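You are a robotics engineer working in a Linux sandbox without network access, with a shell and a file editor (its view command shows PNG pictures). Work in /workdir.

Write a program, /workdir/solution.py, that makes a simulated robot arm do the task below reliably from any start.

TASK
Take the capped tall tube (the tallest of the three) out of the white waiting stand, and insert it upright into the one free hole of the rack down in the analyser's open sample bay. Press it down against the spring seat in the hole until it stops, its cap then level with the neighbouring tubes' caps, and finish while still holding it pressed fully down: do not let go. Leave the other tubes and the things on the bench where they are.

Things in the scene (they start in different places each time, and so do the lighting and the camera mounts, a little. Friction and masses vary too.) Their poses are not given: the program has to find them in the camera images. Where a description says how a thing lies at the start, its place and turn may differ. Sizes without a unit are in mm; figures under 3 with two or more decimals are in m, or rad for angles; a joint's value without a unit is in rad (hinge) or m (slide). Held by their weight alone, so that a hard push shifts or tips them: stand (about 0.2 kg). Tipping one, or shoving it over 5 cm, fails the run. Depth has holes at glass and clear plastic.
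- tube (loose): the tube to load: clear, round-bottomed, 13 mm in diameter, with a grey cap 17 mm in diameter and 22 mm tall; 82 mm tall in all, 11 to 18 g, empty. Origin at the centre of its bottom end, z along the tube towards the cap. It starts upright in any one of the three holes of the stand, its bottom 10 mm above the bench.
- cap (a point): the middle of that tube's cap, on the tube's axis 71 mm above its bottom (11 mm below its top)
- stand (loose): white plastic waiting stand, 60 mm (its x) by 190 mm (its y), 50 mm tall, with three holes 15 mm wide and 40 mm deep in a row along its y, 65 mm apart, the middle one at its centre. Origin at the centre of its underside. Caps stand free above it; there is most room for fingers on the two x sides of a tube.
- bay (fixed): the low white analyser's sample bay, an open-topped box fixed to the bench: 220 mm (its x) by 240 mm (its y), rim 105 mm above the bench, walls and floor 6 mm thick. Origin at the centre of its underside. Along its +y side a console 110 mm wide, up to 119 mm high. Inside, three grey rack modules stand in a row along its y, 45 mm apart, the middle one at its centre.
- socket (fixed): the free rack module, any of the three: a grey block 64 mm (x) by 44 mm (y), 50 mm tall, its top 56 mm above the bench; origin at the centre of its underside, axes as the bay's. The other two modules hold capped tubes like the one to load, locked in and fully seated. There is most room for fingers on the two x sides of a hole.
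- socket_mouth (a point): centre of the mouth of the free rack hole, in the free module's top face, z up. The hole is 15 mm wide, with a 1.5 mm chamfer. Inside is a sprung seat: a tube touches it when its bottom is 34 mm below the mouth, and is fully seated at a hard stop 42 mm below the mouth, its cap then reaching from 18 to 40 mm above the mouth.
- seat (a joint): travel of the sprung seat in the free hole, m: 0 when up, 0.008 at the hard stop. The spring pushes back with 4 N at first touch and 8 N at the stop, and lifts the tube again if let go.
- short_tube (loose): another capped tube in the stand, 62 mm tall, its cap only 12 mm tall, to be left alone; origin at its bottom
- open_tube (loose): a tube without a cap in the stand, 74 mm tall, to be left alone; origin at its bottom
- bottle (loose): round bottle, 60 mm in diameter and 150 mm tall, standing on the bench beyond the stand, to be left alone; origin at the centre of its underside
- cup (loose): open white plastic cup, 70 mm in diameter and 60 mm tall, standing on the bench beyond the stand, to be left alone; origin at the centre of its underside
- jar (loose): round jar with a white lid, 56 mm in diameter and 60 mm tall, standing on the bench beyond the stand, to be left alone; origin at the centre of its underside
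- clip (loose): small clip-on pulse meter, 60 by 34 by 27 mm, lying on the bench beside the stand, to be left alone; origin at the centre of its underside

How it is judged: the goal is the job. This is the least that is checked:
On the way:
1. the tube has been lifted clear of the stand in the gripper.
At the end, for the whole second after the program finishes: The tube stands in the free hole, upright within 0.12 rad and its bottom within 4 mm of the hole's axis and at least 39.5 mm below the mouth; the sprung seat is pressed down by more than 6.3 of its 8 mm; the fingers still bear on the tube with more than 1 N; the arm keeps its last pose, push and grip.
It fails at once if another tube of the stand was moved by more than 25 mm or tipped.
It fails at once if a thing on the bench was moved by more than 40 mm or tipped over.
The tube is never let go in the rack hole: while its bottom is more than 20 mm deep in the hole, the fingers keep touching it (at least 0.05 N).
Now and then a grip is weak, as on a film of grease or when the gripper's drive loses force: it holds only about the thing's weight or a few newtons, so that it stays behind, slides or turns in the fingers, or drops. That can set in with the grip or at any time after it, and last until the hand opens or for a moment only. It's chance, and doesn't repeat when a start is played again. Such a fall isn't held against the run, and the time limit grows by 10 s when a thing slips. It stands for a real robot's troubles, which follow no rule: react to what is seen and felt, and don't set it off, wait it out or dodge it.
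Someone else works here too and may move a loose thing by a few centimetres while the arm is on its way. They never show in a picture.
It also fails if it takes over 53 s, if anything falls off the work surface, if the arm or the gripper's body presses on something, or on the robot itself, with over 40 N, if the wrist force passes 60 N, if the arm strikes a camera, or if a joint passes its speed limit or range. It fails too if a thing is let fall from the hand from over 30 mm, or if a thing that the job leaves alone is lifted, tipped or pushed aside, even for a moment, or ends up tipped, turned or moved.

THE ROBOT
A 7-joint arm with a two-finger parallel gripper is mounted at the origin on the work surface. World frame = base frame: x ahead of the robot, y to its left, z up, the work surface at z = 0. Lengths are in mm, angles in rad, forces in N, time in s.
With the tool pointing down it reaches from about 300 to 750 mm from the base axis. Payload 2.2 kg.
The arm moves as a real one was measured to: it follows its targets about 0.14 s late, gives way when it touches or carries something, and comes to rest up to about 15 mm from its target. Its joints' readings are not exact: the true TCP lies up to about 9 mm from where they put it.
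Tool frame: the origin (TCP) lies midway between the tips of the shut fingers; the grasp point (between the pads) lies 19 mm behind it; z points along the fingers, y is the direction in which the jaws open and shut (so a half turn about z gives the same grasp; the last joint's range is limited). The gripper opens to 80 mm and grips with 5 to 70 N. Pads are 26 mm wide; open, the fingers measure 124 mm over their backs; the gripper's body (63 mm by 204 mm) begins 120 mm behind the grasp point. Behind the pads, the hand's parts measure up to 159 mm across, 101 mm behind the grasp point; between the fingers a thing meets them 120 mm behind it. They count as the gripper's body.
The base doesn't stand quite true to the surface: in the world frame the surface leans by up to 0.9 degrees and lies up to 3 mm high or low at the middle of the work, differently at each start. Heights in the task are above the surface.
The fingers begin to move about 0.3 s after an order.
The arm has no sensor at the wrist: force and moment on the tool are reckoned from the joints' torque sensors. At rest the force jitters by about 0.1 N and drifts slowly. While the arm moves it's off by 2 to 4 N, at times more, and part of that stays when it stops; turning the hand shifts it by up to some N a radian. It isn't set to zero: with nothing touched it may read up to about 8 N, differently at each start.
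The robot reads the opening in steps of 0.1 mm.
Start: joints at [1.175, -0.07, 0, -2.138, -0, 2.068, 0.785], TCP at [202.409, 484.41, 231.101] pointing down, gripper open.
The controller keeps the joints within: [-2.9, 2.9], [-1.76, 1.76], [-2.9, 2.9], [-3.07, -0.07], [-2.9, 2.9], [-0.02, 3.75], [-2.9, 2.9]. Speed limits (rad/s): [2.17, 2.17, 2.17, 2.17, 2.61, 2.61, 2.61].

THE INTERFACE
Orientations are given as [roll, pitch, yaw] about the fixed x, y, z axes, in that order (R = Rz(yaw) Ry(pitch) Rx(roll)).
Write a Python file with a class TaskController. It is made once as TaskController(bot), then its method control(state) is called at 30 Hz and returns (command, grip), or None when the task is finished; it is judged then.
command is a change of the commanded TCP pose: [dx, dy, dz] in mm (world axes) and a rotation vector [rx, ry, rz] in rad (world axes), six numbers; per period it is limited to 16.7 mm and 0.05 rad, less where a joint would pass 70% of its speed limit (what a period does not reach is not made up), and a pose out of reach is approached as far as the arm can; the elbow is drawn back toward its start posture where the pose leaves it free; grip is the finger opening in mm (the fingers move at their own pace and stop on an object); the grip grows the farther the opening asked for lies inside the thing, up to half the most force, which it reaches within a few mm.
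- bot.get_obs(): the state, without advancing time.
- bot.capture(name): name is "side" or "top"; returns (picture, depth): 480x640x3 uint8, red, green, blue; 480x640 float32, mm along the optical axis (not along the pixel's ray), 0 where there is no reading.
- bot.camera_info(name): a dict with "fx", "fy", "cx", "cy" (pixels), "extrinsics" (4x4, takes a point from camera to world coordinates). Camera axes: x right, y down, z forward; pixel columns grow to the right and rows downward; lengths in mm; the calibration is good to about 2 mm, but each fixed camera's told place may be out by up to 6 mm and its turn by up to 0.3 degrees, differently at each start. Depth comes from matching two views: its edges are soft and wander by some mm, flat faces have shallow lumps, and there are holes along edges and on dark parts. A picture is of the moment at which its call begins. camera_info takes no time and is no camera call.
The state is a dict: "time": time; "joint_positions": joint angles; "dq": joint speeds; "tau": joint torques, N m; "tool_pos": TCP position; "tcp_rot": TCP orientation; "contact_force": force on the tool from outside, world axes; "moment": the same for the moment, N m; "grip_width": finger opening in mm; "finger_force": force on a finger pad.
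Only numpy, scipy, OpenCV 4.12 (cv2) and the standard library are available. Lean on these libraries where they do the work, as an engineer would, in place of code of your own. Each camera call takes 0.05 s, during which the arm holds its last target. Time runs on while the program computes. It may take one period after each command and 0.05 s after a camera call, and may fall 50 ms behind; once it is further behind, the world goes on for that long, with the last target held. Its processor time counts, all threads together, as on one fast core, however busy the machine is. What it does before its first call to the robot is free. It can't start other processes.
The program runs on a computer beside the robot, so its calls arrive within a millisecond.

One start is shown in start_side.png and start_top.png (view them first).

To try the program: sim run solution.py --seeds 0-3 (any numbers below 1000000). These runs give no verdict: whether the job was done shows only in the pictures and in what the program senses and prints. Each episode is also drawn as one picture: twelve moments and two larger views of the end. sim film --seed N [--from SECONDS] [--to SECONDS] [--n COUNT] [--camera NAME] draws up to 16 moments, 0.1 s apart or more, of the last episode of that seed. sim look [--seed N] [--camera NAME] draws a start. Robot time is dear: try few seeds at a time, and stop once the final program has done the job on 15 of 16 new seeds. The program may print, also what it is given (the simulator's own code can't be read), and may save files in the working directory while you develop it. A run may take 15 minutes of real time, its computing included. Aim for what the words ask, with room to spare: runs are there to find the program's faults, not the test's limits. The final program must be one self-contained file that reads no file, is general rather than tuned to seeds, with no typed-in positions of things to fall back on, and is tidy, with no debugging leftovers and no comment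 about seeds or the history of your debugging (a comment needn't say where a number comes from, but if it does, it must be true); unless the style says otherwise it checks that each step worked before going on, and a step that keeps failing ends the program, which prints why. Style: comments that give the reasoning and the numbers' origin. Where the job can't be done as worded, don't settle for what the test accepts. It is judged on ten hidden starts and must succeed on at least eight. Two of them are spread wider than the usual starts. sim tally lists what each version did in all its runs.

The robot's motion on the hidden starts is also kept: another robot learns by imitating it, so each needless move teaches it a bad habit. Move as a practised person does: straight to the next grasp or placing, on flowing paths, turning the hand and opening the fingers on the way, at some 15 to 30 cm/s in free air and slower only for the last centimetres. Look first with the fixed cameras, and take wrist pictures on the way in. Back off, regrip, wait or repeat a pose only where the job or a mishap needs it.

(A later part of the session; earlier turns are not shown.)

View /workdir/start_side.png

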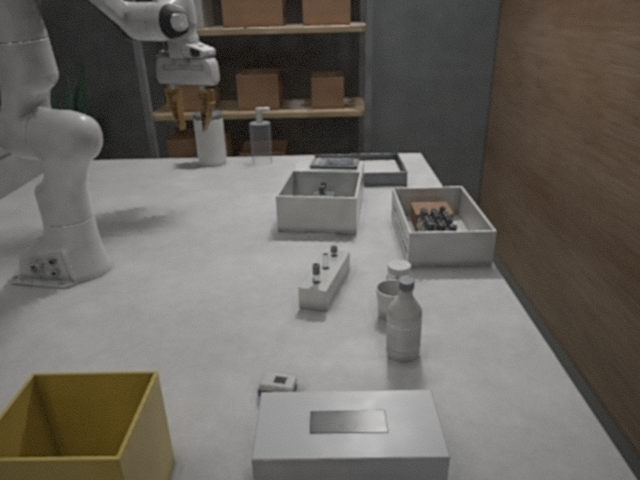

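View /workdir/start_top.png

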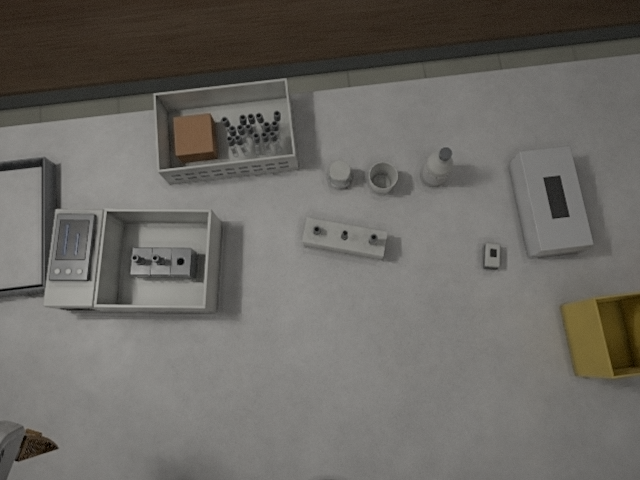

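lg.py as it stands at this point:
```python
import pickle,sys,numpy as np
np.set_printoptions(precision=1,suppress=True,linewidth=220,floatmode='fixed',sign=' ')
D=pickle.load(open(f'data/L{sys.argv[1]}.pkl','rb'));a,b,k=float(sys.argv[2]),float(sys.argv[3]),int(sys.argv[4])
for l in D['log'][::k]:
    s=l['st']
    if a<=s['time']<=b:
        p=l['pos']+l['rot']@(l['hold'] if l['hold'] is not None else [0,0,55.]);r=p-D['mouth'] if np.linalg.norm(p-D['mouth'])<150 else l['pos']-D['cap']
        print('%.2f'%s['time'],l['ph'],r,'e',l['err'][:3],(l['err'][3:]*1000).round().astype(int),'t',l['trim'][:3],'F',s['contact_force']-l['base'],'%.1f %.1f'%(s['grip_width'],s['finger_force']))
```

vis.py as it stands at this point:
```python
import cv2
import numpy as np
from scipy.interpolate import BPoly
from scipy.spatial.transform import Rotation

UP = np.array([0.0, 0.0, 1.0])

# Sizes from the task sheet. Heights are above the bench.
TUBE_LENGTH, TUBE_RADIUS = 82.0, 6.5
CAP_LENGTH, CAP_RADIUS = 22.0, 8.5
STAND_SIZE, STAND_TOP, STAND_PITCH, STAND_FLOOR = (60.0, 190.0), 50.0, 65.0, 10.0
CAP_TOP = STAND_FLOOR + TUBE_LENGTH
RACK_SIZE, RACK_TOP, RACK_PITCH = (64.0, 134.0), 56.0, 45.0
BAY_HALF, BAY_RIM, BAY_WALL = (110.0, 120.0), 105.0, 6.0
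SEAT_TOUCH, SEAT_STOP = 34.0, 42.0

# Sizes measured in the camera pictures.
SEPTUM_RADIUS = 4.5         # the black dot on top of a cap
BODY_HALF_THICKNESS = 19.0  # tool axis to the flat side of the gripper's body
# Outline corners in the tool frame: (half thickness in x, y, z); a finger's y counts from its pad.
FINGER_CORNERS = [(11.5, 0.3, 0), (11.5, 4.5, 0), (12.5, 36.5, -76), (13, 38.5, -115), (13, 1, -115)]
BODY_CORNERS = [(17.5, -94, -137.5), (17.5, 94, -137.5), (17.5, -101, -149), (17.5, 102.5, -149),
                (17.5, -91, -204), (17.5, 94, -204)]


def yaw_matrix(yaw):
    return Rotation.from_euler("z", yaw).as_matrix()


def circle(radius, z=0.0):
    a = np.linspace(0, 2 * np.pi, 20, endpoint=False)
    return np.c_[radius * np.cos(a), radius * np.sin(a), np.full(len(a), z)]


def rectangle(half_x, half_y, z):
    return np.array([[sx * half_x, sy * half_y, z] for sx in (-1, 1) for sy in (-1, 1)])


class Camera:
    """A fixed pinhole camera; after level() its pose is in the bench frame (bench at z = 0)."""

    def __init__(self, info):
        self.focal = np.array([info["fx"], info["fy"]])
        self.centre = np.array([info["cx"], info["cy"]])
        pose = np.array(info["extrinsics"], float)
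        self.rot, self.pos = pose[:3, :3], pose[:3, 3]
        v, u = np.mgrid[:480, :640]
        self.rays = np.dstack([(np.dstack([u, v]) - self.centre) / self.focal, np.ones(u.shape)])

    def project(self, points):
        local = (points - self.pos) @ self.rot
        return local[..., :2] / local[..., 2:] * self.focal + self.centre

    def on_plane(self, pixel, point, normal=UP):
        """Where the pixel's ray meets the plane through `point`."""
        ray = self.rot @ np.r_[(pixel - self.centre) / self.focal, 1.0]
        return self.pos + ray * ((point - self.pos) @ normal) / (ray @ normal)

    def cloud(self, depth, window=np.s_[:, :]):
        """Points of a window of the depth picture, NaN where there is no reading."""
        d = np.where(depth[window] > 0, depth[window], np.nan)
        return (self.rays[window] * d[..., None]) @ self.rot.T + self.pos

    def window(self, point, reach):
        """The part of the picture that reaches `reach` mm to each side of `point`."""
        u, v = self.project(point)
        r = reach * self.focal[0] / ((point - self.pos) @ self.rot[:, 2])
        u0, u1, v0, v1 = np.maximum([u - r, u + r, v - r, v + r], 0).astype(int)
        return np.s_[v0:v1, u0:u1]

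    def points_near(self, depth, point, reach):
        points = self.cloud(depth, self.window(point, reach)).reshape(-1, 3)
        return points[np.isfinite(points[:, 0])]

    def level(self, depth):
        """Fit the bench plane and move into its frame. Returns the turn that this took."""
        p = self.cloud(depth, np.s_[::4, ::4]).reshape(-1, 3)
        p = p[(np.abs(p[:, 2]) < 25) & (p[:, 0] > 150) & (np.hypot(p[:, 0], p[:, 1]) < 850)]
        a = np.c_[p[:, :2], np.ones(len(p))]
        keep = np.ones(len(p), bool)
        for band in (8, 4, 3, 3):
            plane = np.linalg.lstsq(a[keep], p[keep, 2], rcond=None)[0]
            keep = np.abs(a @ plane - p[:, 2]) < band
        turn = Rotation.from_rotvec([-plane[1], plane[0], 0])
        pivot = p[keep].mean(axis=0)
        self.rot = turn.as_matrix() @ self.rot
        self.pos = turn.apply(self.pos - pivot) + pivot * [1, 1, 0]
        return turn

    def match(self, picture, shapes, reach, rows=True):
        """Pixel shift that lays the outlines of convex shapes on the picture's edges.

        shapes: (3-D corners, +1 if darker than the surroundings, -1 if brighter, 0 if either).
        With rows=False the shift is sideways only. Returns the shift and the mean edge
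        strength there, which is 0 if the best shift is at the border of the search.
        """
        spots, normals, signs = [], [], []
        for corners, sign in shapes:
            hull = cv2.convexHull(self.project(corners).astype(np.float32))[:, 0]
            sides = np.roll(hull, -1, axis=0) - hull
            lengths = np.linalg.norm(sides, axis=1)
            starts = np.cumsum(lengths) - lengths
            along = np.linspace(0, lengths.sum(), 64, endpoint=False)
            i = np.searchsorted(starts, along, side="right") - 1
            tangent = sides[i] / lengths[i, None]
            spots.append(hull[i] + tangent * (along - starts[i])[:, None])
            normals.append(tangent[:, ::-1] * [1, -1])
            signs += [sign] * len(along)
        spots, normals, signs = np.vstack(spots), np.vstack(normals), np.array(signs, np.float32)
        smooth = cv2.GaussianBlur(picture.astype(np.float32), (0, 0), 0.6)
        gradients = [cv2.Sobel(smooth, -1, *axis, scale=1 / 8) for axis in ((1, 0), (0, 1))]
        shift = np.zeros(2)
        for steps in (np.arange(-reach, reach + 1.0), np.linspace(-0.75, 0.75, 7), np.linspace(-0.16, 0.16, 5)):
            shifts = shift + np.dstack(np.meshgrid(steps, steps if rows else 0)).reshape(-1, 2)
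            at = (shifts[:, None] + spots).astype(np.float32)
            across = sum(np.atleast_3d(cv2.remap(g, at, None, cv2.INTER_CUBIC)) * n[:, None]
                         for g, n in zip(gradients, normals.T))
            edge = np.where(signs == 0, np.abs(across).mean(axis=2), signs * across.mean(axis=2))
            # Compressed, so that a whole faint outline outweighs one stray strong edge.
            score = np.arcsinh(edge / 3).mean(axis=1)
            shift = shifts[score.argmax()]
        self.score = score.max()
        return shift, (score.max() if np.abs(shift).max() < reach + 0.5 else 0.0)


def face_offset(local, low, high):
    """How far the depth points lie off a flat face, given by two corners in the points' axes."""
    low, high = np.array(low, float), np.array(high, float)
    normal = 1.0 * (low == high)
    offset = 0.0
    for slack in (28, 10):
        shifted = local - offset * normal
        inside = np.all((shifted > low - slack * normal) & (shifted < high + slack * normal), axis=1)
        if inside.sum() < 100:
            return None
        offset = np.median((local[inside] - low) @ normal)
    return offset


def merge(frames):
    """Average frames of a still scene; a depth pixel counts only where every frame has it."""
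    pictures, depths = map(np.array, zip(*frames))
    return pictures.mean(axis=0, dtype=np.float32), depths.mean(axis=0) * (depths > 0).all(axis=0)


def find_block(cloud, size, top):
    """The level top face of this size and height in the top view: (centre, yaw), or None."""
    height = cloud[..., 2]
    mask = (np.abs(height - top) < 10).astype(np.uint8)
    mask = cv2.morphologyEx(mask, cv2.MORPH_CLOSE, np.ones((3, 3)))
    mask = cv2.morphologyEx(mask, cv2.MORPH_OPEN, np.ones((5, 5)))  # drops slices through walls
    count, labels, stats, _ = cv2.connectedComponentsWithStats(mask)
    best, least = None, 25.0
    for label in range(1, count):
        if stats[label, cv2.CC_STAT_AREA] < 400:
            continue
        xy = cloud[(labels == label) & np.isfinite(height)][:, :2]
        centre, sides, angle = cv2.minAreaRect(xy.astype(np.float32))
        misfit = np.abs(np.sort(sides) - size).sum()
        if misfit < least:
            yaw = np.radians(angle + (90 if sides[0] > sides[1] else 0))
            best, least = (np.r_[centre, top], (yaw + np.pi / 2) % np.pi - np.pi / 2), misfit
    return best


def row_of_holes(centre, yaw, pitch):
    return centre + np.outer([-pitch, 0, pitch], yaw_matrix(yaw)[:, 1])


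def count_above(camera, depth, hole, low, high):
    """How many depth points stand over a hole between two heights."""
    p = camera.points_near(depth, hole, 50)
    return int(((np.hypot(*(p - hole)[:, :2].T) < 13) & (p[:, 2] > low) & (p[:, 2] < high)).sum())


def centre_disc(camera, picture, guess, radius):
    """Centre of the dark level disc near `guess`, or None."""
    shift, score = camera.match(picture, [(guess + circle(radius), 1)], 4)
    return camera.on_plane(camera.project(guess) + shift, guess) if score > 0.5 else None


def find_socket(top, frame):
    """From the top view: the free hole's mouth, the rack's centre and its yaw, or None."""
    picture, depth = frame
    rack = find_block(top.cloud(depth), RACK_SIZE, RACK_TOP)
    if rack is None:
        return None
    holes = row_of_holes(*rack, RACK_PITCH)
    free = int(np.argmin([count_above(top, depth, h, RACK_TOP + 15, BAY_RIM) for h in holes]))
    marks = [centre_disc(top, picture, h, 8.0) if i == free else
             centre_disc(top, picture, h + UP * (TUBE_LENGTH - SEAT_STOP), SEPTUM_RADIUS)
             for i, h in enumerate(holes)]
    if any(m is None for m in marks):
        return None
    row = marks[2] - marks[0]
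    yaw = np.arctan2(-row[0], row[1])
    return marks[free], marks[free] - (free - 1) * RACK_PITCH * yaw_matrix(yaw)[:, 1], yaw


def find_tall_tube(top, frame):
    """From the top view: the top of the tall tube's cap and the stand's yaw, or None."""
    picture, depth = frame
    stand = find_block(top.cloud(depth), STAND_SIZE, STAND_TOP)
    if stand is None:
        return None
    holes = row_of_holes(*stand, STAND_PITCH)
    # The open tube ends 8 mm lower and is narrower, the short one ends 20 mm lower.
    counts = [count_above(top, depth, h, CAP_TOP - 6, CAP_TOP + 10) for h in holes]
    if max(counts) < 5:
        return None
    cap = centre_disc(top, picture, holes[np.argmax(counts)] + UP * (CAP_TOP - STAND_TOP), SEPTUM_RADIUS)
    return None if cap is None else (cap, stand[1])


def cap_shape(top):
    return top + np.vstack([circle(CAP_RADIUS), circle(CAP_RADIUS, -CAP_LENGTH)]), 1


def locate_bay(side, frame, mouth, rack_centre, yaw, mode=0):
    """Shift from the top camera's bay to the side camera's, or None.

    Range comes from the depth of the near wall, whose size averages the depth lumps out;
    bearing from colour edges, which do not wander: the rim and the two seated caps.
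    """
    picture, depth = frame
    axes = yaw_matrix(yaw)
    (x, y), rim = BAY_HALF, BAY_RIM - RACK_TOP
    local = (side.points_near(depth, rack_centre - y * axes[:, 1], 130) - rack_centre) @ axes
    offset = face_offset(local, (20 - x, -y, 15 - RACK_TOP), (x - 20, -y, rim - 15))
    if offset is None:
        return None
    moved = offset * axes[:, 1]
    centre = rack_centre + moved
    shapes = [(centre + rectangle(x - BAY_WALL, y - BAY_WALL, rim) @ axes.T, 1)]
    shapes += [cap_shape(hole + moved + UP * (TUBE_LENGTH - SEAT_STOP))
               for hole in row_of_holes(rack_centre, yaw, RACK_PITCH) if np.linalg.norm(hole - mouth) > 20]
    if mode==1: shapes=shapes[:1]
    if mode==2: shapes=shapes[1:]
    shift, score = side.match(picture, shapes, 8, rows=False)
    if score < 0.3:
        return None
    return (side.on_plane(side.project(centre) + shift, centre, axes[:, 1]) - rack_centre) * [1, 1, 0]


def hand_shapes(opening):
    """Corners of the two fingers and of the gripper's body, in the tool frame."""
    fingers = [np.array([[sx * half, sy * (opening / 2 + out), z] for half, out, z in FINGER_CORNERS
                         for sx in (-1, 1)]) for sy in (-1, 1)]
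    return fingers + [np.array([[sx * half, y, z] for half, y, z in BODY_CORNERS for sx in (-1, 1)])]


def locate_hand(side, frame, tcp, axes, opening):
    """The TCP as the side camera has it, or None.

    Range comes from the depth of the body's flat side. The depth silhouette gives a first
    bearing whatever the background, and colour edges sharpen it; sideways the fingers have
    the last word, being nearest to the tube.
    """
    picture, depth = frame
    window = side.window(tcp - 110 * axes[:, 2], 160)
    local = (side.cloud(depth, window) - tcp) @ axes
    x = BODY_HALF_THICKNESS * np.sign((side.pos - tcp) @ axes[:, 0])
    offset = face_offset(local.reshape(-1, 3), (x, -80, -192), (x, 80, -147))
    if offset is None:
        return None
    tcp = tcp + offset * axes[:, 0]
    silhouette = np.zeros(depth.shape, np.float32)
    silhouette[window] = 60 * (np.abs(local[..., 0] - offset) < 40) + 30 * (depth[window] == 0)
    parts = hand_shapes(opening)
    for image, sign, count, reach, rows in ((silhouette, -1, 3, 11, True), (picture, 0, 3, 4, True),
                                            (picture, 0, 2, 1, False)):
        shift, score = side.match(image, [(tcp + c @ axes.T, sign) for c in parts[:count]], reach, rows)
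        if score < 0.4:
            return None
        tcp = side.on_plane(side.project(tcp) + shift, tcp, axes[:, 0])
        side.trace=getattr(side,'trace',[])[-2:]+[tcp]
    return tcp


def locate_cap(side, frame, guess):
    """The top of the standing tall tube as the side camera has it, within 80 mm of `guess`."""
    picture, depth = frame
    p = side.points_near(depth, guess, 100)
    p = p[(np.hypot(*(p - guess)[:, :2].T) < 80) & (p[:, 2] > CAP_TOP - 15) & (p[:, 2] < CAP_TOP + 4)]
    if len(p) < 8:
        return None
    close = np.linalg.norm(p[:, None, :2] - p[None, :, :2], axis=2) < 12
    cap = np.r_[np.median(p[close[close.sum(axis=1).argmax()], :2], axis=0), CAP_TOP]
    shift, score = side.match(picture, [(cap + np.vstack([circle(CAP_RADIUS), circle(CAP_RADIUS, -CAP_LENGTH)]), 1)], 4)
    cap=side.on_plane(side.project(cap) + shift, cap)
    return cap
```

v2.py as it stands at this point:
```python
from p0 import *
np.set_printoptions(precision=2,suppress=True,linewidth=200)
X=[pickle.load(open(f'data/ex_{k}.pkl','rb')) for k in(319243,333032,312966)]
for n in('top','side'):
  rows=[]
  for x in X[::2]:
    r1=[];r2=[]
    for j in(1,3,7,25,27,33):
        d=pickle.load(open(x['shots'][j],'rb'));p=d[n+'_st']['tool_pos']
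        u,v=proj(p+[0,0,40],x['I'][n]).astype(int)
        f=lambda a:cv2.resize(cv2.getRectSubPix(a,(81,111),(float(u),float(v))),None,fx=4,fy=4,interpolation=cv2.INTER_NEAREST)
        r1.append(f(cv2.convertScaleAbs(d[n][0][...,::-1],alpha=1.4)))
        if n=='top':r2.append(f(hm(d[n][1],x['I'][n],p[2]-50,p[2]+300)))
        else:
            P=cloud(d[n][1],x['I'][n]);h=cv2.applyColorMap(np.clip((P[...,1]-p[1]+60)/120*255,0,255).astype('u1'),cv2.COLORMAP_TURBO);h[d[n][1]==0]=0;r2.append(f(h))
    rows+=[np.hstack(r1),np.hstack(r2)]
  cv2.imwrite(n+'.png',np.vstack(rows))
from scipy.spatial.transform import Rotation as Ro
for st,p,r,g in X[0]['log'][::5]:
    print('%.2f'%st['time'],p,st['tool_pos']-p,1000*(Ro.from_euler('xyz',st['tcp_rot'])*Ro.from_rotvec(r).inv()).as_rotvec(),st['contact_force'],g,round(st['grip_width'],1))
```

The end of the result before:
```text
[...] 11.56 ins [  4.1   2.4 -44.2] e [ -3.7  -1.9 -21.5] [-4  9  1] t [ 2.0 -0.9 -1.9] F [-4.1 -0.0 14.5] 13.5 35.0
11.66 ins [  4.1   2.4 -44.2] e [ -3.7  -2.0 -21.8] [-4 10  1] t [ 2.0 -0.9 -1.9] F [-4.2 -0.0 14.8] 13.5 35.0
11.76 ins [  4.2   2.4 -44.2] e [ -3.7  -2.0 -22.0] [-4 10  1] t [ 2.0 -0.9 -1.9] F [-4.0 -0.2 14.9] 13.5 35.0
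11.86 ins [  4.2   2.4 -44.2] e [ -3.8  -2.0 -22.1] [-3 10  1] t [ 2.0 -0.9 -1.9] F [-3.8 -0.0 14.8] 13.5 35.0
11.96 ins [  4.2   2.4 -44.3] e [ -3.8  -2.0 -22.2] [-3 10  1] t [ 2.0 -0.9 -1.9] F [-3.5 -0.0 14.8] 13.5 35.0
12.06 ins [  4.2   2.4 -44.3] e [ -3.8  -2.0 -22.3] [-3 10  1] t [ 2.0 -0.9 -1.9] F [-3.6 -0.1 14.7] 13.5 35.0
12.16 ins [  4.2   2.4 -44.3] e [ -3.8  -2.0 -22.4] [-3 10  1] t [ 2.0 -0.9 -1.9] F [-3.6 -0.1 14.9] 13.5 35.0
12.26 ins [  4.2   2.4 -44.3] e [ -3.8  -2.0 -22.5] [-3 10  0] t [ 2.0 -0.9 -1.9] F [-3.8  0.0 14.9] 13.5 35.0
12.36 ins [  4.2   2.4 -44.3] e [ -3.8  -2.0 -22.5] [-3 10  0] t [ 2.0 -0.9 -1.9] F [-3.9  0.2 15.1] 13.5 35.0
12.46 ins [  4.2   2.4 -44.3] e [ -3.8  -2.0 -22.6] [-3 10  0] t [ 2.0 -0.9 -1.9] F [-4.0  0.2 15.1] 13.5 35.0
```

```bash
cd /workdir; for s in 2 3 5; do echo == $s; python3 lg.py $s 4.6 12.6 3 | grep -v carry | cut -c1-150 | sed 's/ e .* F/ F/'; done; grep drawn out.txt; grep -A1 END out.txt
```

```bash
cd /workdir; cp $(grep "seed 5 drawn" out.txt | awk '{print $NF}') a.png
```

View /workdir/a.png

```text
== 2
4.65 close [  1.8   0.2 -29.5] F [ 1.5  0.9  0.1] 33.5 0.0
4.75 close [  1.8  -0.1 -29.9] F [ 1.8  1.2 -0.5] 23.6 0.0
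4.85 close [  1.8  -0.2 -29.6] F [ 1.8  0.9 -0.9] 13.8 29.2
4.95 close [  2.0  -0.3 -28.7] F [ 1.4  0.4 -1.3] 13.5 35.0
5.05 close [  2.1  -0.2 -27.8] F [ 1.0  1.1 -2.1] 13.5 35.0
5.15 close [  1.8  -0.1 -27.1] F [ 1.2  0.4 -1.9] 13.5 35.0
5.25 lift [  1.1   0.1 -26.8] F [ 0.4  0.3 -1.6] 13.5 35.0
5.40 lift [  0.5   0.1 -26.7] F [-0.3  0.8 -1.3] 13.5 35.0
5.50 lift [  1.6  -0.6 -23.3] F [-0.2  0.4 -2.5] 13.5 35.0
5.60 lift [  1.6  -0.3 -15.1] F [ 1.0  0.3 -3.7] 13.5 35.0
5.70 lift [ 0.1  0.6 -2.8] F [ 1.2  0.2 -1.2] 13.5 35.0
7.70 down [ 2.2 -3.5 29.6] F [ 0.8 -1.2 -4.3] 13.5 35.0
7.85 down [ 3.7 -2.8 27.8] F [-0.2  0.3 -2.5] 13.5 35.0
7.95 down [ 4.7 -2.2 27.0] F [-0.2 -1.4 -0.9] 13.5 35.0
8.05 down [ 3.8 -1.7 23.2] F [ 1.2  1.3 -0.6] 13.5 35.0
8.15 down [ 1.8 -1.1 16.5] F [-0.4 -1.1 -1.6] 13.5 35.0
8.25 down [ 0.2 -0.5  9.1] F [-0.8  0.6 -1.6] 13.5 35.0
8.35 down [-0.3 -0.2  3.3] F [-0.0 -0.1 -2.0] 13.5 35.0
8.45 ins [-0.2 -0.2 -0.1] F [ 2.4 -0.1 -0.9] 13.5 35.0
8.55 ins [ 0.0 -0.1 -1.9] F [ 0.2 -1.2 -1.1] 13.5 35.0
8.65 ins [ 0.2 -0.0 -3.4] F [ 0.5 -1.7  0.1] 13.5 35.0
8.75 ins [ 0.3 -0.0 -5.2] F [ 0.7 -1.3 -1.5] 13.5 35.0
8.85 ins [ 0.2 -0.0 -7.6] F [ 0.8 -0.4  0.9] 13.5 35.0
8.95 ins [  0.2  -0.1 -10.2] F [ 1.2  0.5 -1.7] 13.5 35.0
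9.05 ins [  0.2  -0.1 -13.1] F [ 0.0 -0.1 -0.1] 13.5 35.0
9.15 ins [  0.2  -0.1 -16.5] F [-0.1 -1.6 -0.6] 13.5 35.0
9.25 ins [  0.2  -0.1 -20.3] F [ 0.7 -0.5 -1.6] 13.5 35.0
9.35 ins [  0.2  -0.2 -24.5] F [ 0.4  0.4  1.0] 13.5 35.0
9.45 ins [  0.2  -0.2 -28.7] F [-0.6 -1.6  1.1] 13.5 35.0
9.55 ins [  0.2  -0.1 -32.8] F [-1.2 -0.9  0.4] 13.5 35.0
9.65 ins [  0.2  -0.1 -36.8] F [ 0.9 -0.1  1.5] 13.5 35.0
9.75 ins [  0.3   0.1 -39.1] F [-1.0 -0.1  5.0] 13.5 35.0
9.85 ins [  0.2   0.3 -39.3] F [-1.6 -0.2  5.2] 13.5 35.0
9.95 ins [  0.2   0.3 -40.0] F [-1.6 -0.3  4.8] 13.5 35.0
10.05 ins [  0.2   0.3 -41.9] F [-1.4 -0.4  6.3] 13.5 35.0
10.15 ins [  0.2   0.4 -44.3] F [-2.1 -1.8  6.0] 13.5 35.0
10.25 ins [  0.2   0.4 -46.3] F [-3.7 -2.8 13.0] 13.5 35.0
10.35 ins [  0.3   0.4 -46.4] F [-3.6 -2.6 10.7] 13.5 35.0
10.45 ins [  0.3   0.4 -46.4] F [-3.3 -2.6 11.0] 13.5 35.0
10.55 ins [  0.3   0.4 -46.5] F [-3.8 -2.7 12.1] 13.5 35.0
10.65 ins [  0.3   0.4 -46.5] F [-3.9 -2.8 12.8] 13.5 35.0
10.75 ins [  0.3   0.5 -46.5] F [-3.9 -2.9 13.3] 13.5 35.0
10.85 ins [  0.3   0.5 -46.5] F [-4.1 -3.1 13.9] 13.5 35.0
10.95 ins [  0.3   0.5 -46.5] F [-4.2 -3.3 14.1] 13.5 35.0
11.05 ins [  0.3   0.5 -46.6] F [-4.2 -3.4 14.3] 13.5 35.0
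11.15 ins [  0.3   0.5 -46.6] F [-4.2 -3.3 14.5] 13.5 35.0
11.25 ins [  0.3   0.5 -46.6] F [-4.3 -3.3 14.7] 13.5 35.0
11.35 ins [  0.3   0.5 -46.6] F [-4.3 -3.4 14.9] 13.5 35.0
11.45 ins [  0.3   0.5 -46.6] F [-4.4 -3.5 14.9] 13.5 35.0
11.55 ins [  0.3   0.5 -46.6] F [-4.4 -3.5 15.0] 13.5 35.0
11.65 ins [  0.3   0.5 -46.6] F [-4.4 -3.5 15.0] 13.5 35.0
11.75 ins [  0.3   0.5 -46.6] F [-4.3 -3.5 15.0] 13.5 35.0
11.85 ins [  0.3   0.5 -46.6] F [-4.3 -3.5 15.0] 13.5 35.0
11.95 ins [  0.3   0.5 -46.6] F [-4.3 -3.5 15.1] 13.5 35.0
12.05 ins [  0.3   0.5 -46.6] F [-4.2 -3.6 15.1] 13.5 35.0
== 3
4.66 close [  0.3   1.2 -28.9] F [-1.2  1.4  1.3] 46.0 0.0
4.76 close [  0.5   1.3 -29.8] F [-1.7  1.4  0.7] 46.0 0.0
4.86 close [  0.3   0.8 -30.5] F [-1.2  2.0  1.8] 39.8 0.0
4.96 close [  0.4   0.2 -30.8] F [-1.4  1.1 -0.0] 30.3 0.0
5.06 close [  0.8  -0.4 -30.3] F [ 0.1  0.8 -0.3] 20.3 0.0
5.16 close [  1.2  -0.6 -29.2] F [ 0.0  1.0 -1.1] 13.5 35.0
5.26 close [  1.6  -0.5 -28.0] F [-0.2  1.9 -1.5] 13.5 35.0
5.36 close [  1.9  -0.5 -27.2] F [-0.1  1.4 -1.0] 15.3 4.3
5.46 close [  1.8  -0.5 -27.1] F [ 0.5  1.0 -0.6] 15.5 3.4
5.61 lift [  1.6  -0.5 -27.3] F [ 1.0  1.1 -0.9] 15.5 3.4
5.71 lift [  1.7  -1.0 -26.5] F [ 1.8  1.2 -0.6] 15.5 3.4
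5.81 lift [  1.8  -1.3 -21.5] F [ 1.4  0.3  0.0] 15.5 3.4
5.91 lift [  1.1  -0.2 -11.3] F [-1.9  0.6 -3.0] 15.5 3.4
6.01 lift [ 0.5  0.9  2.3] F [-0.8  2.0  0.1] 15.5 3.4
8.06 down [-2.6 -5.3 25.6] F [-0.5 -0.5  0.3] 15.5 3.4
8.16 down [-2.3 -4.9 22.2] F [-0.1 -0.3 -1.5] 15.5 3.4
8.26 down [-1.2 -3.4 21.3] F [-0.1 -0.4 -0.5] 15.5 3.4
8.36 down [-0.3 -1.2 19.7] F [ 0.4 -0.5  1.0] 15.5 3.4
8.46 down [  0.4   0.7  15.9] F [-1.3  0.7  0.1] 15.5 3.4
8.56 down [  1.0   1.4  10.0] F [ 0.5  1.0 -0.5] 15.5 3.4
8.66 ins [ 1.5  1.2  3.6] F [ 0.7  0.9  0.3] 15.5 3.4
8.76 ins [ 1.7  0.9 -1.2] F [-0.2  1.6 -0.0] 15.5 3.4
8.86 ins [ 1.9  1.0 -3.9] F [ 0.2  0.8 -0.5] 15.5 3.4
8.96 ins [ 2.3  1.3 -5.6] F [ 0.3  0.9  0.3] 15.5 3.4
9.06 ins [ 2.4  1.6 -7.2] F [ 0.1  1.5  0.6] 15.5 3.4
9.16 ins [ 2.2  1.7 -9.1] F [-1.1 -0.0  0.5] 15.5 3.4
9.26 ins [  2.0   1.8 -11.6] F [-1.1 -0.4  1.3] 15.5 3.4
9.36 ins [  1.9   1.9 -14.5] F [-1.4  0.7 -0.1] 15.5 3.4
9.46 ins [  1.8   1.9 -17.8] F [-0.7  0.3  0.3] 15.5 3.4
9.56 ins [  1.6   2.0 -21.6] F [ 0.9 -0.4  1.2] 15.5 3.4
9.66 ins [  1.5   2.1 -25.7] F [ 0.4  0.7  0.8] 15.5 3.4
9.76 ins [  1.4   2.2 -29.9] F [-0.2 -0.5  1.7] 15.5 3.4
9.86 ins [  1.3   2.4 -34.0] F [-0.8  0.3 -0.1] 15.5 3.4
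9.96 ins [  1.1   2.5 -38.1] F [-0.8  0.6  2.3] 15.5 3.4
10.06 ins [  1.1   2.6 -40.9] F [-2.0  1.0  5.6] 11.7 35.0
10.16 ins [  1.1   2.7 -41.5] F [-1.9  0.4  6.9] 11.7 35.0
10.26 ins [  1.1   2.7 -42.3] F [-2.3 -1.3  6.5] 11.7 35.0
10.36 ins [  1.1   2.7 -44.0] F [-3.2 -1.2  7.2] 11.7 35.0
10.46 ins [  1.1   2.7 -46.1] F [-5.8 -0.2  9.2] 11.7 35.0
10.56 ins [  1.1   2.6 -47.9] F [-5.5  0.2 14.3] 11.7 35.0
10.66 ins [  1.1   2.6 -48.0] F [-5.7 -0.1 13.8] 11.7 35.0
10.76 ins [  1.1   2.6 -48.0] F [-5.7 -0.1 13.7] 11.7 35.0
10.86 ins [  1.1   2.6 -48.0] F [-5.7 -0.1 14.0] 11.7 35.0
10.96 ins [  1.1   2.6 -48.0] F [-5.9  0.0 14.1] 11.7 35.0
11.06 ins [  1.1   2.6 -48.0] F [-5.9 -0.1 14.4] 11.7 35.0
11.16 ins [  1.1   2.6 -48.0] F [-5.8 -0.1 14.6] 11.7 35.0
11.26 ins [  1.1   2.5 -48.0] F [-6.0 -0.1 14.6] 11.7 35.0
11.36 ins [  1.1   2.5 -48.0] F [-6.1 -0.1 14.6] 11.7 35.0
11.46 ins [  1.1   2.5 -48.0] F [-6.1 -0.1 14.7] 11.7 35.0
11.56 ins [  1.1   2.5 -48.0] F [-6.3 -0.1 14.7] 11.7 35.0
11.66 ins [  1.1   2.5 -48.0] F [-6.4 -0.0 14.9] 11.7 35.0
11.76 ins [  1.2   2.5 -48.0] F [-6.5 -0.1 14.8] 11.7 35.0
11.86 ins [  1.1   2.5 -48.0] F [-6.5 -0.1 14.8] 11.7 35.0
11.96 ins [  1.2   2.5 -48.0] F [-6.4  0.1 14.9] 11.7 35.0
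12.06 ins [  1.2   2.5 -48.0] F [-6.5 -0.0 15.0] 11.7 35.0
12.16 ins [  1.2   2.5 -48.0] F [-6.4  0.0 14.9] 11.7 35.0
12.26 ins [  1.2   2.5 -48.0] F [-6.4 -0.0 15.0] 11.7 35.0
== 5
4.65 desc [ -0.8   1.0 -21.6] F [-0.7 -2.6 -0.2] 46.0 0.0
4.80 close [ -0.1   2.2 -25.2] F [-0.1 -3.5 -0.7] 46.0 0.0
4.90 close [ -0.2   1.3 -26.0] F [-1.0 -3.3 -0.7] 46.0 0.0
5.00 close [ -0.7  -0.0 -26.9] F [-1.8 -2.5  1.3] 46.0 0.0
5.10 close [ -1.0  -0.8 -28.0] F [-0.7 -1.5  0.5] 44.8 0.0
5.20 close [ -0.9  -0.7 -29.0] F [-1.3 -1.8  1.7] 36.8 0.0
5.30 close [ -0.6  -0.2 -29.8] F [-0.6 -2.4  0.2] 27.0 0.0
5.40 close [ -0.2   0.1 -30.3] F [ 0.1 -2.7 -0.4] 17.0 0.1
5.50 close [  0.2   0.0 -30.0] F [ 0.4 -4.2 -1.2] 13.5 35.0
5.60 close [  0.4  -0.4 -29.1] F [ 0.4 -4.8 -1.4] 13.5 35.0
5.70 close [  0.5  -0.6 -28.1] F [ 0.5 -4.7 -1.5] 13.5 35.0
5.80 close [  0.6  -0.7 -27.3] F [-0.6 -5.0 -1.2] 14.3 8.0
5.95 lift [  0.8  -0.4 -26.9] F [-0.3 -3.7 -0.6] 16.2 1.5
6.05 lift [  1.2  -0.8 -24.9] F [ 1.1 -3.0 -2.0] 16.2 1.5
6.15 lift [  1.6  -1.1 -18.2] F [-1.8 -3.5 -1.1] 16.2 1.5
6.25 lift [ 1.5 -0.5 -6.4] F [-1.4 -2.3 -2.7] 15.7 1.5
6.35 lift [ 1.5  0.0  7.7] F [-0.5 -3.2 -0.3] 8.5 0.0
8.90 down [ 2.2 -3.5 26.2] F [-0.3 -3.5 -0.9] 5.0 0.0
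9.00 down [ 3.3 -3.7 26.5] F [-0.9 -2.9 -0.3] 5.0 0.0
9.10 down [ 4.0 -2.6 26.2] F [-0.5 -1.8  0.9] 5.0 0.0
9.20 down [ 3.4 -0.9 22.5] F [ 1.2 -1.9  1.3] 5.0 0.0
9.30 down [  1.8   0.4  15.3] F [-0.8 -2.2  1.7] 5.0 0.0
9.40 down [ 0.6  0.4  7.2] F [ 0.3 -1.9 -0.7] 5.0 0.0
9.50 ins [ 0.3 -0.3  1.2] F [-0.2 -0.8 -1.6] 5.0 0.0
9.60 ins [ 0.6 -1.1 -1.6] F [-0.7 -0.3 -0.5] 5.0 0.0
9.70 ins [ 1.1 -1.5 -3.0] F [ 0.4  0.7 -0.5] 5.0 0.0
9.80 ins [ 1.3 -1.7 -4.3] F [ 0.6  1.0 -0.5] 5.0 0.0
9.90 ins [ 1.4 -1.8 -6.2] F [-0.5  0.4 -0.8] 5.0 0.0
10.00 ins [ 1.4 -2.0 -8.6] F [ 0.6 -0.3 -1.9] 5.0 0.0
10.10 ins [  1.4  -2.1 -11.3] F [ 0.5  0.1 -1.9] 5.0 0.0
10.20 ins [  1.5  -2.3 -14.6] F [ 0.1  0.2 -0.3] 5.0 0.0
10.30 ins [  1.5  -2.5 -18.4] F [ 1.2 -0.7 -1.4] 5.0 0.0
10.40 ins [  1.6  -2.6 -22.6] F [ 0.0 -0.2 -0.8] 5.0 0.0
10.50 ins [  1.6  -2.8 -26.8] F [-0.1  2.4 -2.0] 5.0 0.0
10.60 ins [  1.7  -2.9 -30.9] F [-0.2 -0.5 -1.6] 5.0 0.0
10.70 ins [  1.7  -3.0 -35.0] F [ 0.4 -0.5 -0.4] 5.0 0.0
10.80 ins [  1.8  -3.1 -38.9] F [-1.1  0.7  1.1] 5.0 0.0
10.90 ins [  1.9  -3.2 -42.9] F [-0.6 -0.4  0.5] 5.0 0.0
11.00 ins [  1.9  -3.4 -46.8] F [-0.3  0.1 -2.3] 5.0 0.0
11.10 ins [  1.9  -3.5 -50.8] F [ 0.6  0.2 -1.3] 5.0 0.0
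11.20 ins [  2.0  -3.6 -54.8] F [ 0.8 -0.4 -0.7] 5.0 0.1
11.30 ins [  2.3  -3.6 -56.8] F [-1.3 -0.4  4.6] 4.9 3.1
11.40 ins [  2.4  -3.6 -56.8] F [-1.1 -0.4  4.5] 4.9 3.1
11.50 ins [  2.5  -3.7 -57.1] F [-1.9 -0.8  5.6] 4.9 3.8
11.60 ins [  2.4  -3.7 -57.7] F [-2.1  0.2  8.2] 5.0 5.4
11.70 ins [  0.8  -3.6 -58.9] F [-4.0 -0.2 12.0] 5.0 9.4
11.80 ins [  0.8  -3.6 -59.0] F [-5.7 -0.8 12.4] 5.0 9.5
11.90 ins [  0.9  -3.7 -59.0] F [-5.7 -0.7 12.3] 5.0 9.5
12.00 ins [  0.9  -3.7 -59.0] F [-5.6 -0.6 12.6] 5.0 9.5
12.10 ins [  0.9  -3.7 -59.0] F [-5.7 -0.6 12.8] 5.0 9.6
12.20 ins [  0.9  -3.7 -59.1] F [-5.8 -0.6 13.3] 5.0 9.8
12.30 ins [  0.9  -3.8 -59.1] F [-6.1 -1.0 13.7] 5.0 9.9
12.40 ins [  0.9  -3.8 -59.2] F [-6.1 -1.0 13.8] 5.0 10.0
12.50 ins [  0.9  -3.8 -59.2] F [-6.1 -0.9 14.0] 5.0 10.1
12.60 ins [  0.9  -3.8 -59.2] F [-6.5 -1.1 14.6] 5.0 10.1
seed 0 drawn, picture: /workdir/pics/film_20_0.png
seed 1 drawn, picture: /workdir/pics/film_20_1.png
seed 2 drawn, picture: /workdir/pics/film_20_2.png
seed 3 drawn, picture: /workdir/pics/film_20_3.png
seed 4 drawn, picture: /workdir/pics/film_20_4.png
seed 5 drawn, picture: /workdir/pics/film_20_5.png
    12.46 END [  4.25   2.36 -44.27] [-3.96  0.13 15.1 ] 13.53 35.00
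    12.46 hand [465.38 183.96  65.45] [-5.14  6.23 -4.25]
--
    12.55 END [  5.89   1.05 -44.47] [-2.24 -2.83 17.32] 13.53 35.00
    12.55 hand [464.79 315.55  65.59] [ -2.59  -1.35 -10.31]
--
    12.05 END [  0.29   0.48 -46.59] [-4.27 -3.53 15.06] 13.53 35.00
    12.05 hand [620.25 261.75  64.62] [0.82 6.85 2.94]
--
    12.32 END [  1.17   2.46 -48.03] [-6.39  0.   14.97] 11.72 35.02
    12.32 hand [481.83 129.38  62.87] [-0.47 10.4  11.9 ]
--
    11.87 END [  3.27   2.36 -44.2 ] [-4.81  0.54 15.18] 13.53 35.00
    11.87 hand [574.23 304.15  65.15] [ -7.12   3.9  -11.38]
--
    13.17 END [  0.97  -3.89 -59.26] [-6.76 -1.06 14.88] 5.05 10.23
    13.17 hand [626.04 220.93  51.57] [-7.43  2.41 -0.83]
```

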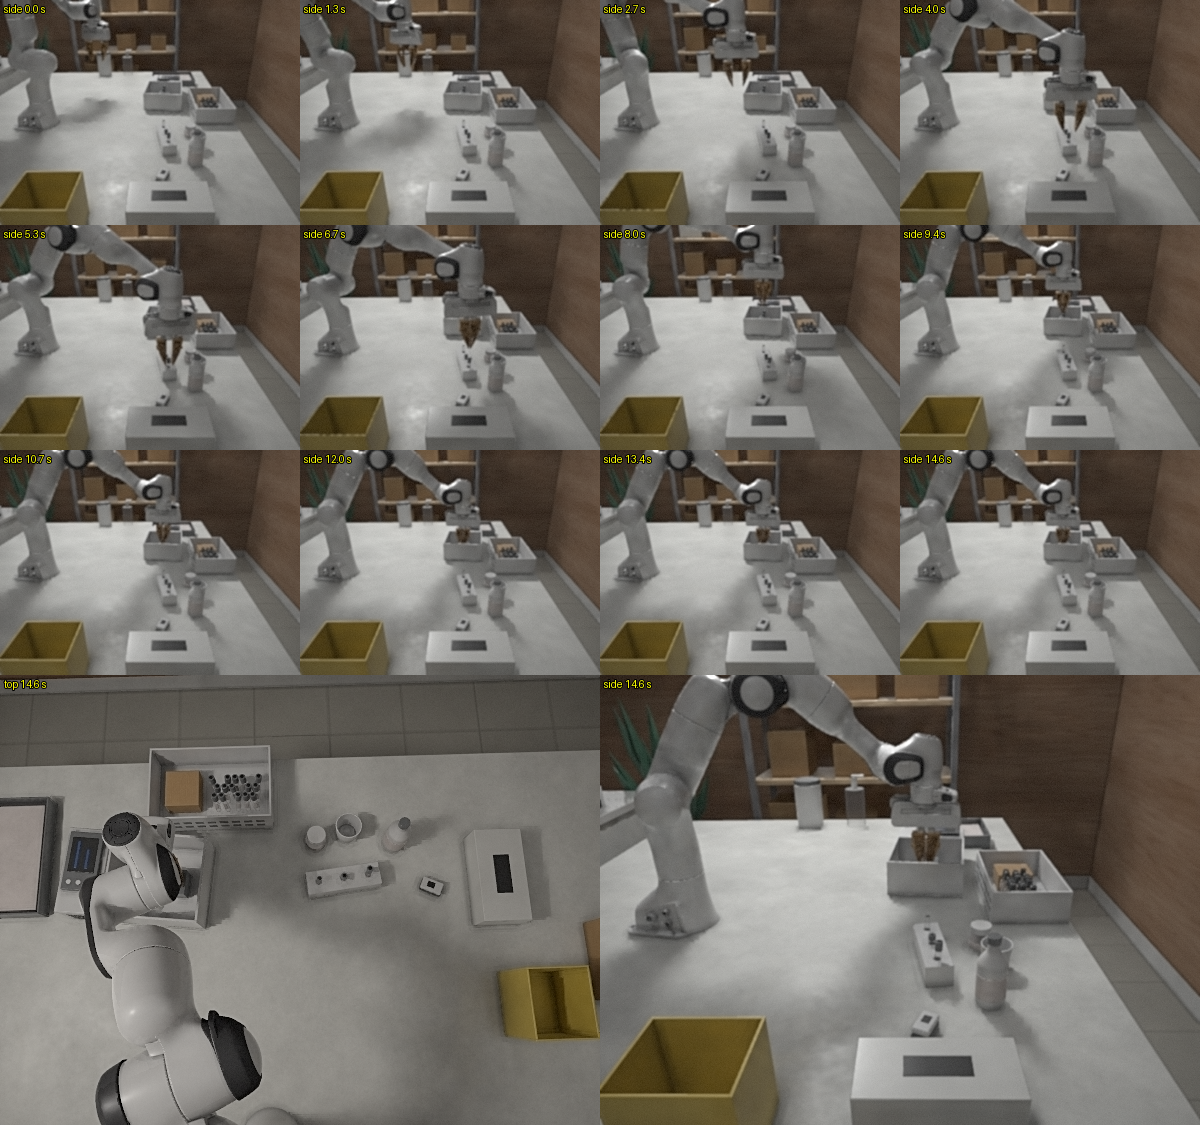

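```bash
cd /workdir; python3 - <<'E'
s=open('vis.py').read()
s=s.replace('''        smooth = cv2.GaussianBlur(picture''','''        if not tops:
            keep = normals[:, 1] > -0.6
            spots, normals, signs = spots[keep], normals[keep], signs[keep]
        smooth = cv2.GaussianBlur(picture''').replace("reach, rows=True):","reach, rows=True, tops=True):").replace("parts[:count]], reach, rows)","parts[:count]], reach, rows, tops=sign != 0)")
open('vis.py','w').write(s)
E
cat > t4.py <<'E'
import vis,pickle
from vis import *
np.set_printoptions(precision=1,suppress=True,linewidth=220,floatmode='fixed',sign=' ')
S=[];ID=[]
for i in range(6):
    L=pickle.load(open(f'data/L{i}.pkl','rb'));F=pickle.load(open(f'data/F{i}.pkl','rb'))
    side=Camera(L['I']['side']);T=side.level(merge([f[2] for f in F[2:4]])[1])
    for n,st,f in F[8:-3]:
        S.append([side,f,T.apply(st['tool_pos']-[500,0,0])+[500,0,0],(T*Rotation.from_euler('xyz',st['tcp_rot'])).as_matrix(),st['grip_width']]);ID.append(i)
ID=np.array(ID)
def show():
    P=[locate_hand(*s) for s in S];O=np.array([np.full(3,np.nan) if p is None else p-s[2] for p,s in zip(P,S)])
    for i in range(6):print(i,'x',O[ID==i,0]);print('  z',O[ID==i,2])
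show()
def setp(v):
    vis.FINGER_CORNERS=[(v[0],v[1],0),(v[0],v[2],0),(13,v[3],-76),(13,v[4],-115),(13,v[5],-115)]
    vis.BODY_CORNERS=[(v[6],-94,v[7]),(v[6],94,v[7]),(v[8],v[9],-149),(v[8],v[10],-149),(v[8],v[11],-204),(v[8],v[12],-204)]
v=np.array([11.5,.3,4.5,36.5,38.5,1,17.5,-137.5,17.5,-101,102.5,-91,94])
G=[[cv2.Sobel(cv2.GaussianBlur(s[1][0].astype('f4'),(0,0),.6),-1,*a,scale=1/8) for a in((1,0),(0,1))] for s in S]
sh=np.dstack(np.meshgrid(*[np.linspace(-.4,.4,5)]*2)).reshape(-1,2)
def sc(v,P):
    setp(v);t=0
    for s,g,p in zip(S,G,P):
        if p is None:continue
        tot=0
        for c in hand_shapes(s[4]):
            h=cv2.convexHull(s[0].project(p+c@s[3].T).astype('f4'))[:,0];sd=np.roll(h,-1,0)-h;L=np.linalg.norm(sd,axis=1);st=np.cumsum(L)-L
            al=np.linspace(0,L.sum(),128,endpoint=False);i=np.searchsorted(st,al,side='right')-1;tg=sd[i]/L[i,None];at=(sh[:,None]+h[i]+tg*(al-st[i])[:,None]).astype('f4')
            tot=tot+np.arcsinh(abs(cv2.remap(g[0],at,None,2)*tg[:,1:]-cv2.remap(g[1],at,None,2)*tg[:,:1]).mean(2)/3)[:,tg[:,0]<.6].mean(1)
        t+=tot.max()
    return t
for it,step in enumerate((1,1,.5,.5)):
    setp(v);P=[locate_hand(*s) for s in S];b=sc(v,P)
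    for k in range(len(v)):
        for d in(step,-step):
            w=v.copy();w[k]+=d;c=sc(w,P)
            if c>b:v,b=w,c;break
    print(b,v)
setp(v);show()
E
OMP_NUM_THREADS=1 python3 t4.py
```

```bash
cd /workdir; cat > idn.py <<'E'
import numpy as np,pickle
from scipy.spatial.transform import Rotation as Ro
from scipy.optimize import least_squares
np.set_printoptions(precision=3,suppress=True,linewidth=200)
DH=[(0,.333,0),(0,0,-1),(0,.316,1),(.0825,0,1),(-.0825,.384,-1),(0,0,1),(.088,0,1)]
def jac(q,tcp):
    R=np.eye(3);p=np.zeros(3);J=[]
    for (a,d,al),t in zip(DH,q):
        p=p+R[:,0]*a;R=R@Ro.from_euler('XZ',[al*np.pi/2,t]).as_matrix();p=p+R[:,2]*d;J.append(np.r_[np.cross(R[:,2],tcp-p),R[:,2]])
    return np.array(J).T,(tcp-p)@R
J=[];E=[];V=[];A=[];H=[]
for k in(319243,333032,312966):
    L=pickle.load(open(f'data/ex_{k}.pkl','rb'))['log'];t=np.array([l[0]['time'] for l in L]);q=np.array([l[0]['joint_positions'] for l in L])
    v=np.gradient(q,t,axis=0);a=np.gradient(v,t,axis=0)
    for i,(st,p,r,g) in enumerate(L):
        j,o=jac(q[i],st['tool_pos']/1000)
        if np.linalg.norm((j@v[i])[:3])<.03:continue
        J.append(j);E.append(np.r_[(p-st['tool_pos'])/1000,(Ro.from_rotvec(r)*Ro.from_euler('xyz',st['tcp_rot']).inv()).as_rotvec()]);V.append(v[i]);A.append(a[i])
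print(o,len(J));J,E,V,A=map(np.array,(J,E,V,A));W=np.array([1,1,1,.3,.3,.3])*1000
mv=lambda M,x:np.einsum('nij,nj->ni',M,x)
def m0(x):return mv(J,V*x[0]+A*x[1])
def m1(x):return mv(J,V*x[0]+A*x[1]+x[3:10]*np.tanh(V/x[2]))
def m1b(x):return mv(J,V*x[10:17]+A*x[17:24]+x[3:10]*np.tanh(V/x[2]))
def m2(x):
    K=np.diag([40,30,50,25,35,25,10])+J.transpose(0,2,1)@np.diag(np.repeat([x[10]*750,x[11]*15],3))@J
    return mv(J,V*x[0]+A*x[1]+np.linalg.solve(K,(x[3:10]*np.tanh(V/x[2]))[...,None])[...,0])
def m3(x):
    K=np.diag([40,30,50,25,35,25,10])+J.transpose(0,2,1)@np.diag(np.repeat([x[10]*750,x[11]*15],3))@J
    return mv(J,V*x[0]+A*x[1]+np.linalg.solve(K,(x[3:10]*np.tanh(V/x[2])+x[12:19]*V+x[19:26]*A)[...,None])[...,0])
for m,x in((m0,[.15,0]),(m1,[.15,0,.02]+[.01]*7),(m1b,[.15,0,.02]+[.01]*7+[.15]*7+[0]*7),(m2,[.15,0,.02]+[.5]*7+[1,1]),(m3,[.15,0,.02]+[.5]*7+[1,1]+[0]*14)):
    r=least_squares(lambda x:((m(x)-E)*W).ravel(),x);print(m.__name__,r.x,'\n   ',(m(r.x)-E).std(0)*1000,(m(r.x)-E).mean(0)*1000)
E
python3 idn.py
```

```text
0 x [-3.9 -3.0 -2.4 -1.8 -1.1 -1.4 -1.6 -1.7 -1.6 -3.1 -3.8 -4.3 -4.6 -4.2]
  z [-3.9 -2.4 -1.5 -2.3 -1.2 -1.5 -2.6 -1.5 -2.9 -3.6 -2.3 -3.2 -3.3 -2.9]
1 x [-1.3 -1.2 -0.5 -0.1  0.2  0.3  0.3  0.2 -0.0 -1.2 -1.2 -1.4 -4.0 -4.0]
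  z [-1.7 -3.1 -1.6 -1.7 -0.0 -0.7 -0.4 -0.2  0.0 -1.5 -2.3 -2.6 -2.5 -2.9]
2 x [ 2.0  0.5  3.2  2.2  2.9  3.5  4.1  3.7  3.9 -0.1 -1.1  0.3 -0.8  0.2]
  z [-1.3 -3.3 -0.9 -0.7  0.9  0.5  0.5  0.2  0.2 -0.9  0.9 -1.5 -0.0 -0.9]
3 x [ 1.7  0.4  1.8  3.1  3.0  3.1  2.8  2.7  2.9  1.0  1.0 -0.3 -0.0 -0.4]
  z [ 2.1  3.1  3.4  2.8  5.0  3.7  3.5  4.0  3.2  1.6  2.2  1.0  1.9  1.5]
4 x [-5.4 -3.3 -4.0 -3.0 -3.0 -2.9 -3.1 -3.1 -2.4 -6.2 -6.7  nan -7.5 -6.9]
  z [-2.7 -2.1 -4.5 -5.1 -4.4 -2.5 -1.9 -3.6 -3.6 -5.7 -4.3  nan -5.8 -5.4]
5 x [-5.9 -4.7 -1.8 -0.3 -0.4 -2.0 -1.8 -2.3 -1.8 -6.5 -7.6 -7.7 -8.2 -8.2]
  z [-2.0 -2.6 -3.4 -2.7 -2.9 -2.6 -2.2 -2.4 -3.2 -1.4 -2.2 -1.4 -1.4 -1.9]
512.4186 [  10.5    0.3    3.5   36.5   38.5    1.0   16.5 -137.5   16.5 -101.0  102.5  -92.0   95.0]
512.5276 [  10.5    0.3    3.5   36.5   38.5    1.0   16.5 -137.5   15.5 -101.0  102.5  -92.0   95.0]
512.6478 [  10.5    0.3    3.5   36.5   39.0    1.0   16.0 -137.5   15.5 -101.0  102.5  -92.5   94.5]
512.6546 [  10.5    0.3    3.5   36.5   39.0    1.0   15.5 -137.5   15.5 -101.0  102.5  -92.5   94.5]
0 x [-4.0 -3.1 -2.4 -1.7 -1.2 -1.3 -1.7 -1.8 -1.8 -3.4 -4.0 -4.4 -4.9 -4.2]
  z [-4.5 -3.0 -3.0 -3.0 -2.4 -2.2 -3.4 -2.5 -3.1 -5.5 -4.8 -4.1 -4.0 -3.1]
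1 x [-1.0 -1.1 -0.7 -0.3  0.3  0.2  0.3  0.1  0.1 -1.2 -0.9 -1.4 -3.8 -3.8]
  z [-2.3 -3.9 -2.0 -1.9 -1.3 -0.4 -1.1 -1.0 -1.0 -1.7 -3.0 -2.8 -3.0 -3.5]
2 x [ 2.2  0.5  3.0  2.4  2.9  3.7  4.1  3.7  4.0  0.1  2.7  0.5 -0.8  0.3]
  z [-1.6 -3.7 -1.5 -1.3  0.2 -0.5 -0.2 -0.6 -0.7 -1.3 -0.5 -2.2 -0.3 -1.6]
3 x [ 1.5  0.4  1.8  3.1  2.9  3.2  3.0  2.7  2.9  1.2  0.4 -0.3 -0.0 -0.7]
  z [ 1.5  2.3  2.8  2.4  4.0  2.8  2.9  2.8  2.3  1.0  1.1  0.7  1.4  1.3]
4 x [-5.6 -3.3 -3.8 -3.0 -3.0 -3.0 -3.1 -3.2 -2.6 -7.3 -7.6 -7.4 -7.7 -6.9]
  z [ -3.3  -2.7  -4.9  -5.3  -4.6  -3.5  -3.4  -4.7  -3.8  -4.7  -3.7 -14.1  -6.3  -5.4]
5 x [-5.9 -4.7 -1.6 -0.4 -0.3 -2.5 -2.2 -2.2 -1.8 -6.7 -7.6 -7.7 -8.2 -8.2]
  z [-3.2 -3.4 -3.9 -3.4 -3.7 -3.3 -2.9 -3.2 -4.0 -2.7 -3.5 -2.3 -2.3 -2.3]
```

```text
[-0.    -0.     0.312] 1107
m0 [0.176 0.017] 
    [ 6.194  3.82   3.021 12.189  9.946 10.88 ] [ 1.992 -0.143 -3.369 -3.148  4.192 -3.997]
m1 [ 0.187  0.016  0.001 -0.004  0.005 -0.004  0.005  0.01   0.006  0.005] 
    [4.942 3.414 2.934 8.947 8.813 5.316] [ 1.888  0.475 -3.282 -2.618  3.703  1.791]
m1b [ 0.15   0.48   0.001  0.002  0.007 -0.001  0.003  0.016  0.005  0.014  0.16   0.198  0.165  0.222  0.101  0.247  0.162  0.016  0.022  0.012  0.016  0.003  0.015  0.011] 
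    [3.991 2.751 3.35  8.222 7.768 4.872] [ 1.973  0.584 -2.798 -2.818  3.657  1.761]
m2 [ 0.153  0.016  0.001  0.335  1.592 -0.025  1.357  1.207  0.405  0.61   0.422  2.297] 
    [2.495 2.582 2.189 6.831 5.741 4.671] [ 1.525  0.145 -3.245 -0.049  3.525  0.791]
m3 [ 0.126  0.015  0.001  0.279  1.27   0.085  0.698  1.047  0.368  0.332  0.225  1.153  3.446  0.597  2.65   3.911 -0.745  0.755  0.622  0.343  0.525 -0.346  0.149 -0.969 -0.117 -0.076] 
    [2.179 2.085 2.105 6.607 4.726 4.694] [ 1.772  0.259 -2.905  0.423  4.153  1.053]
```

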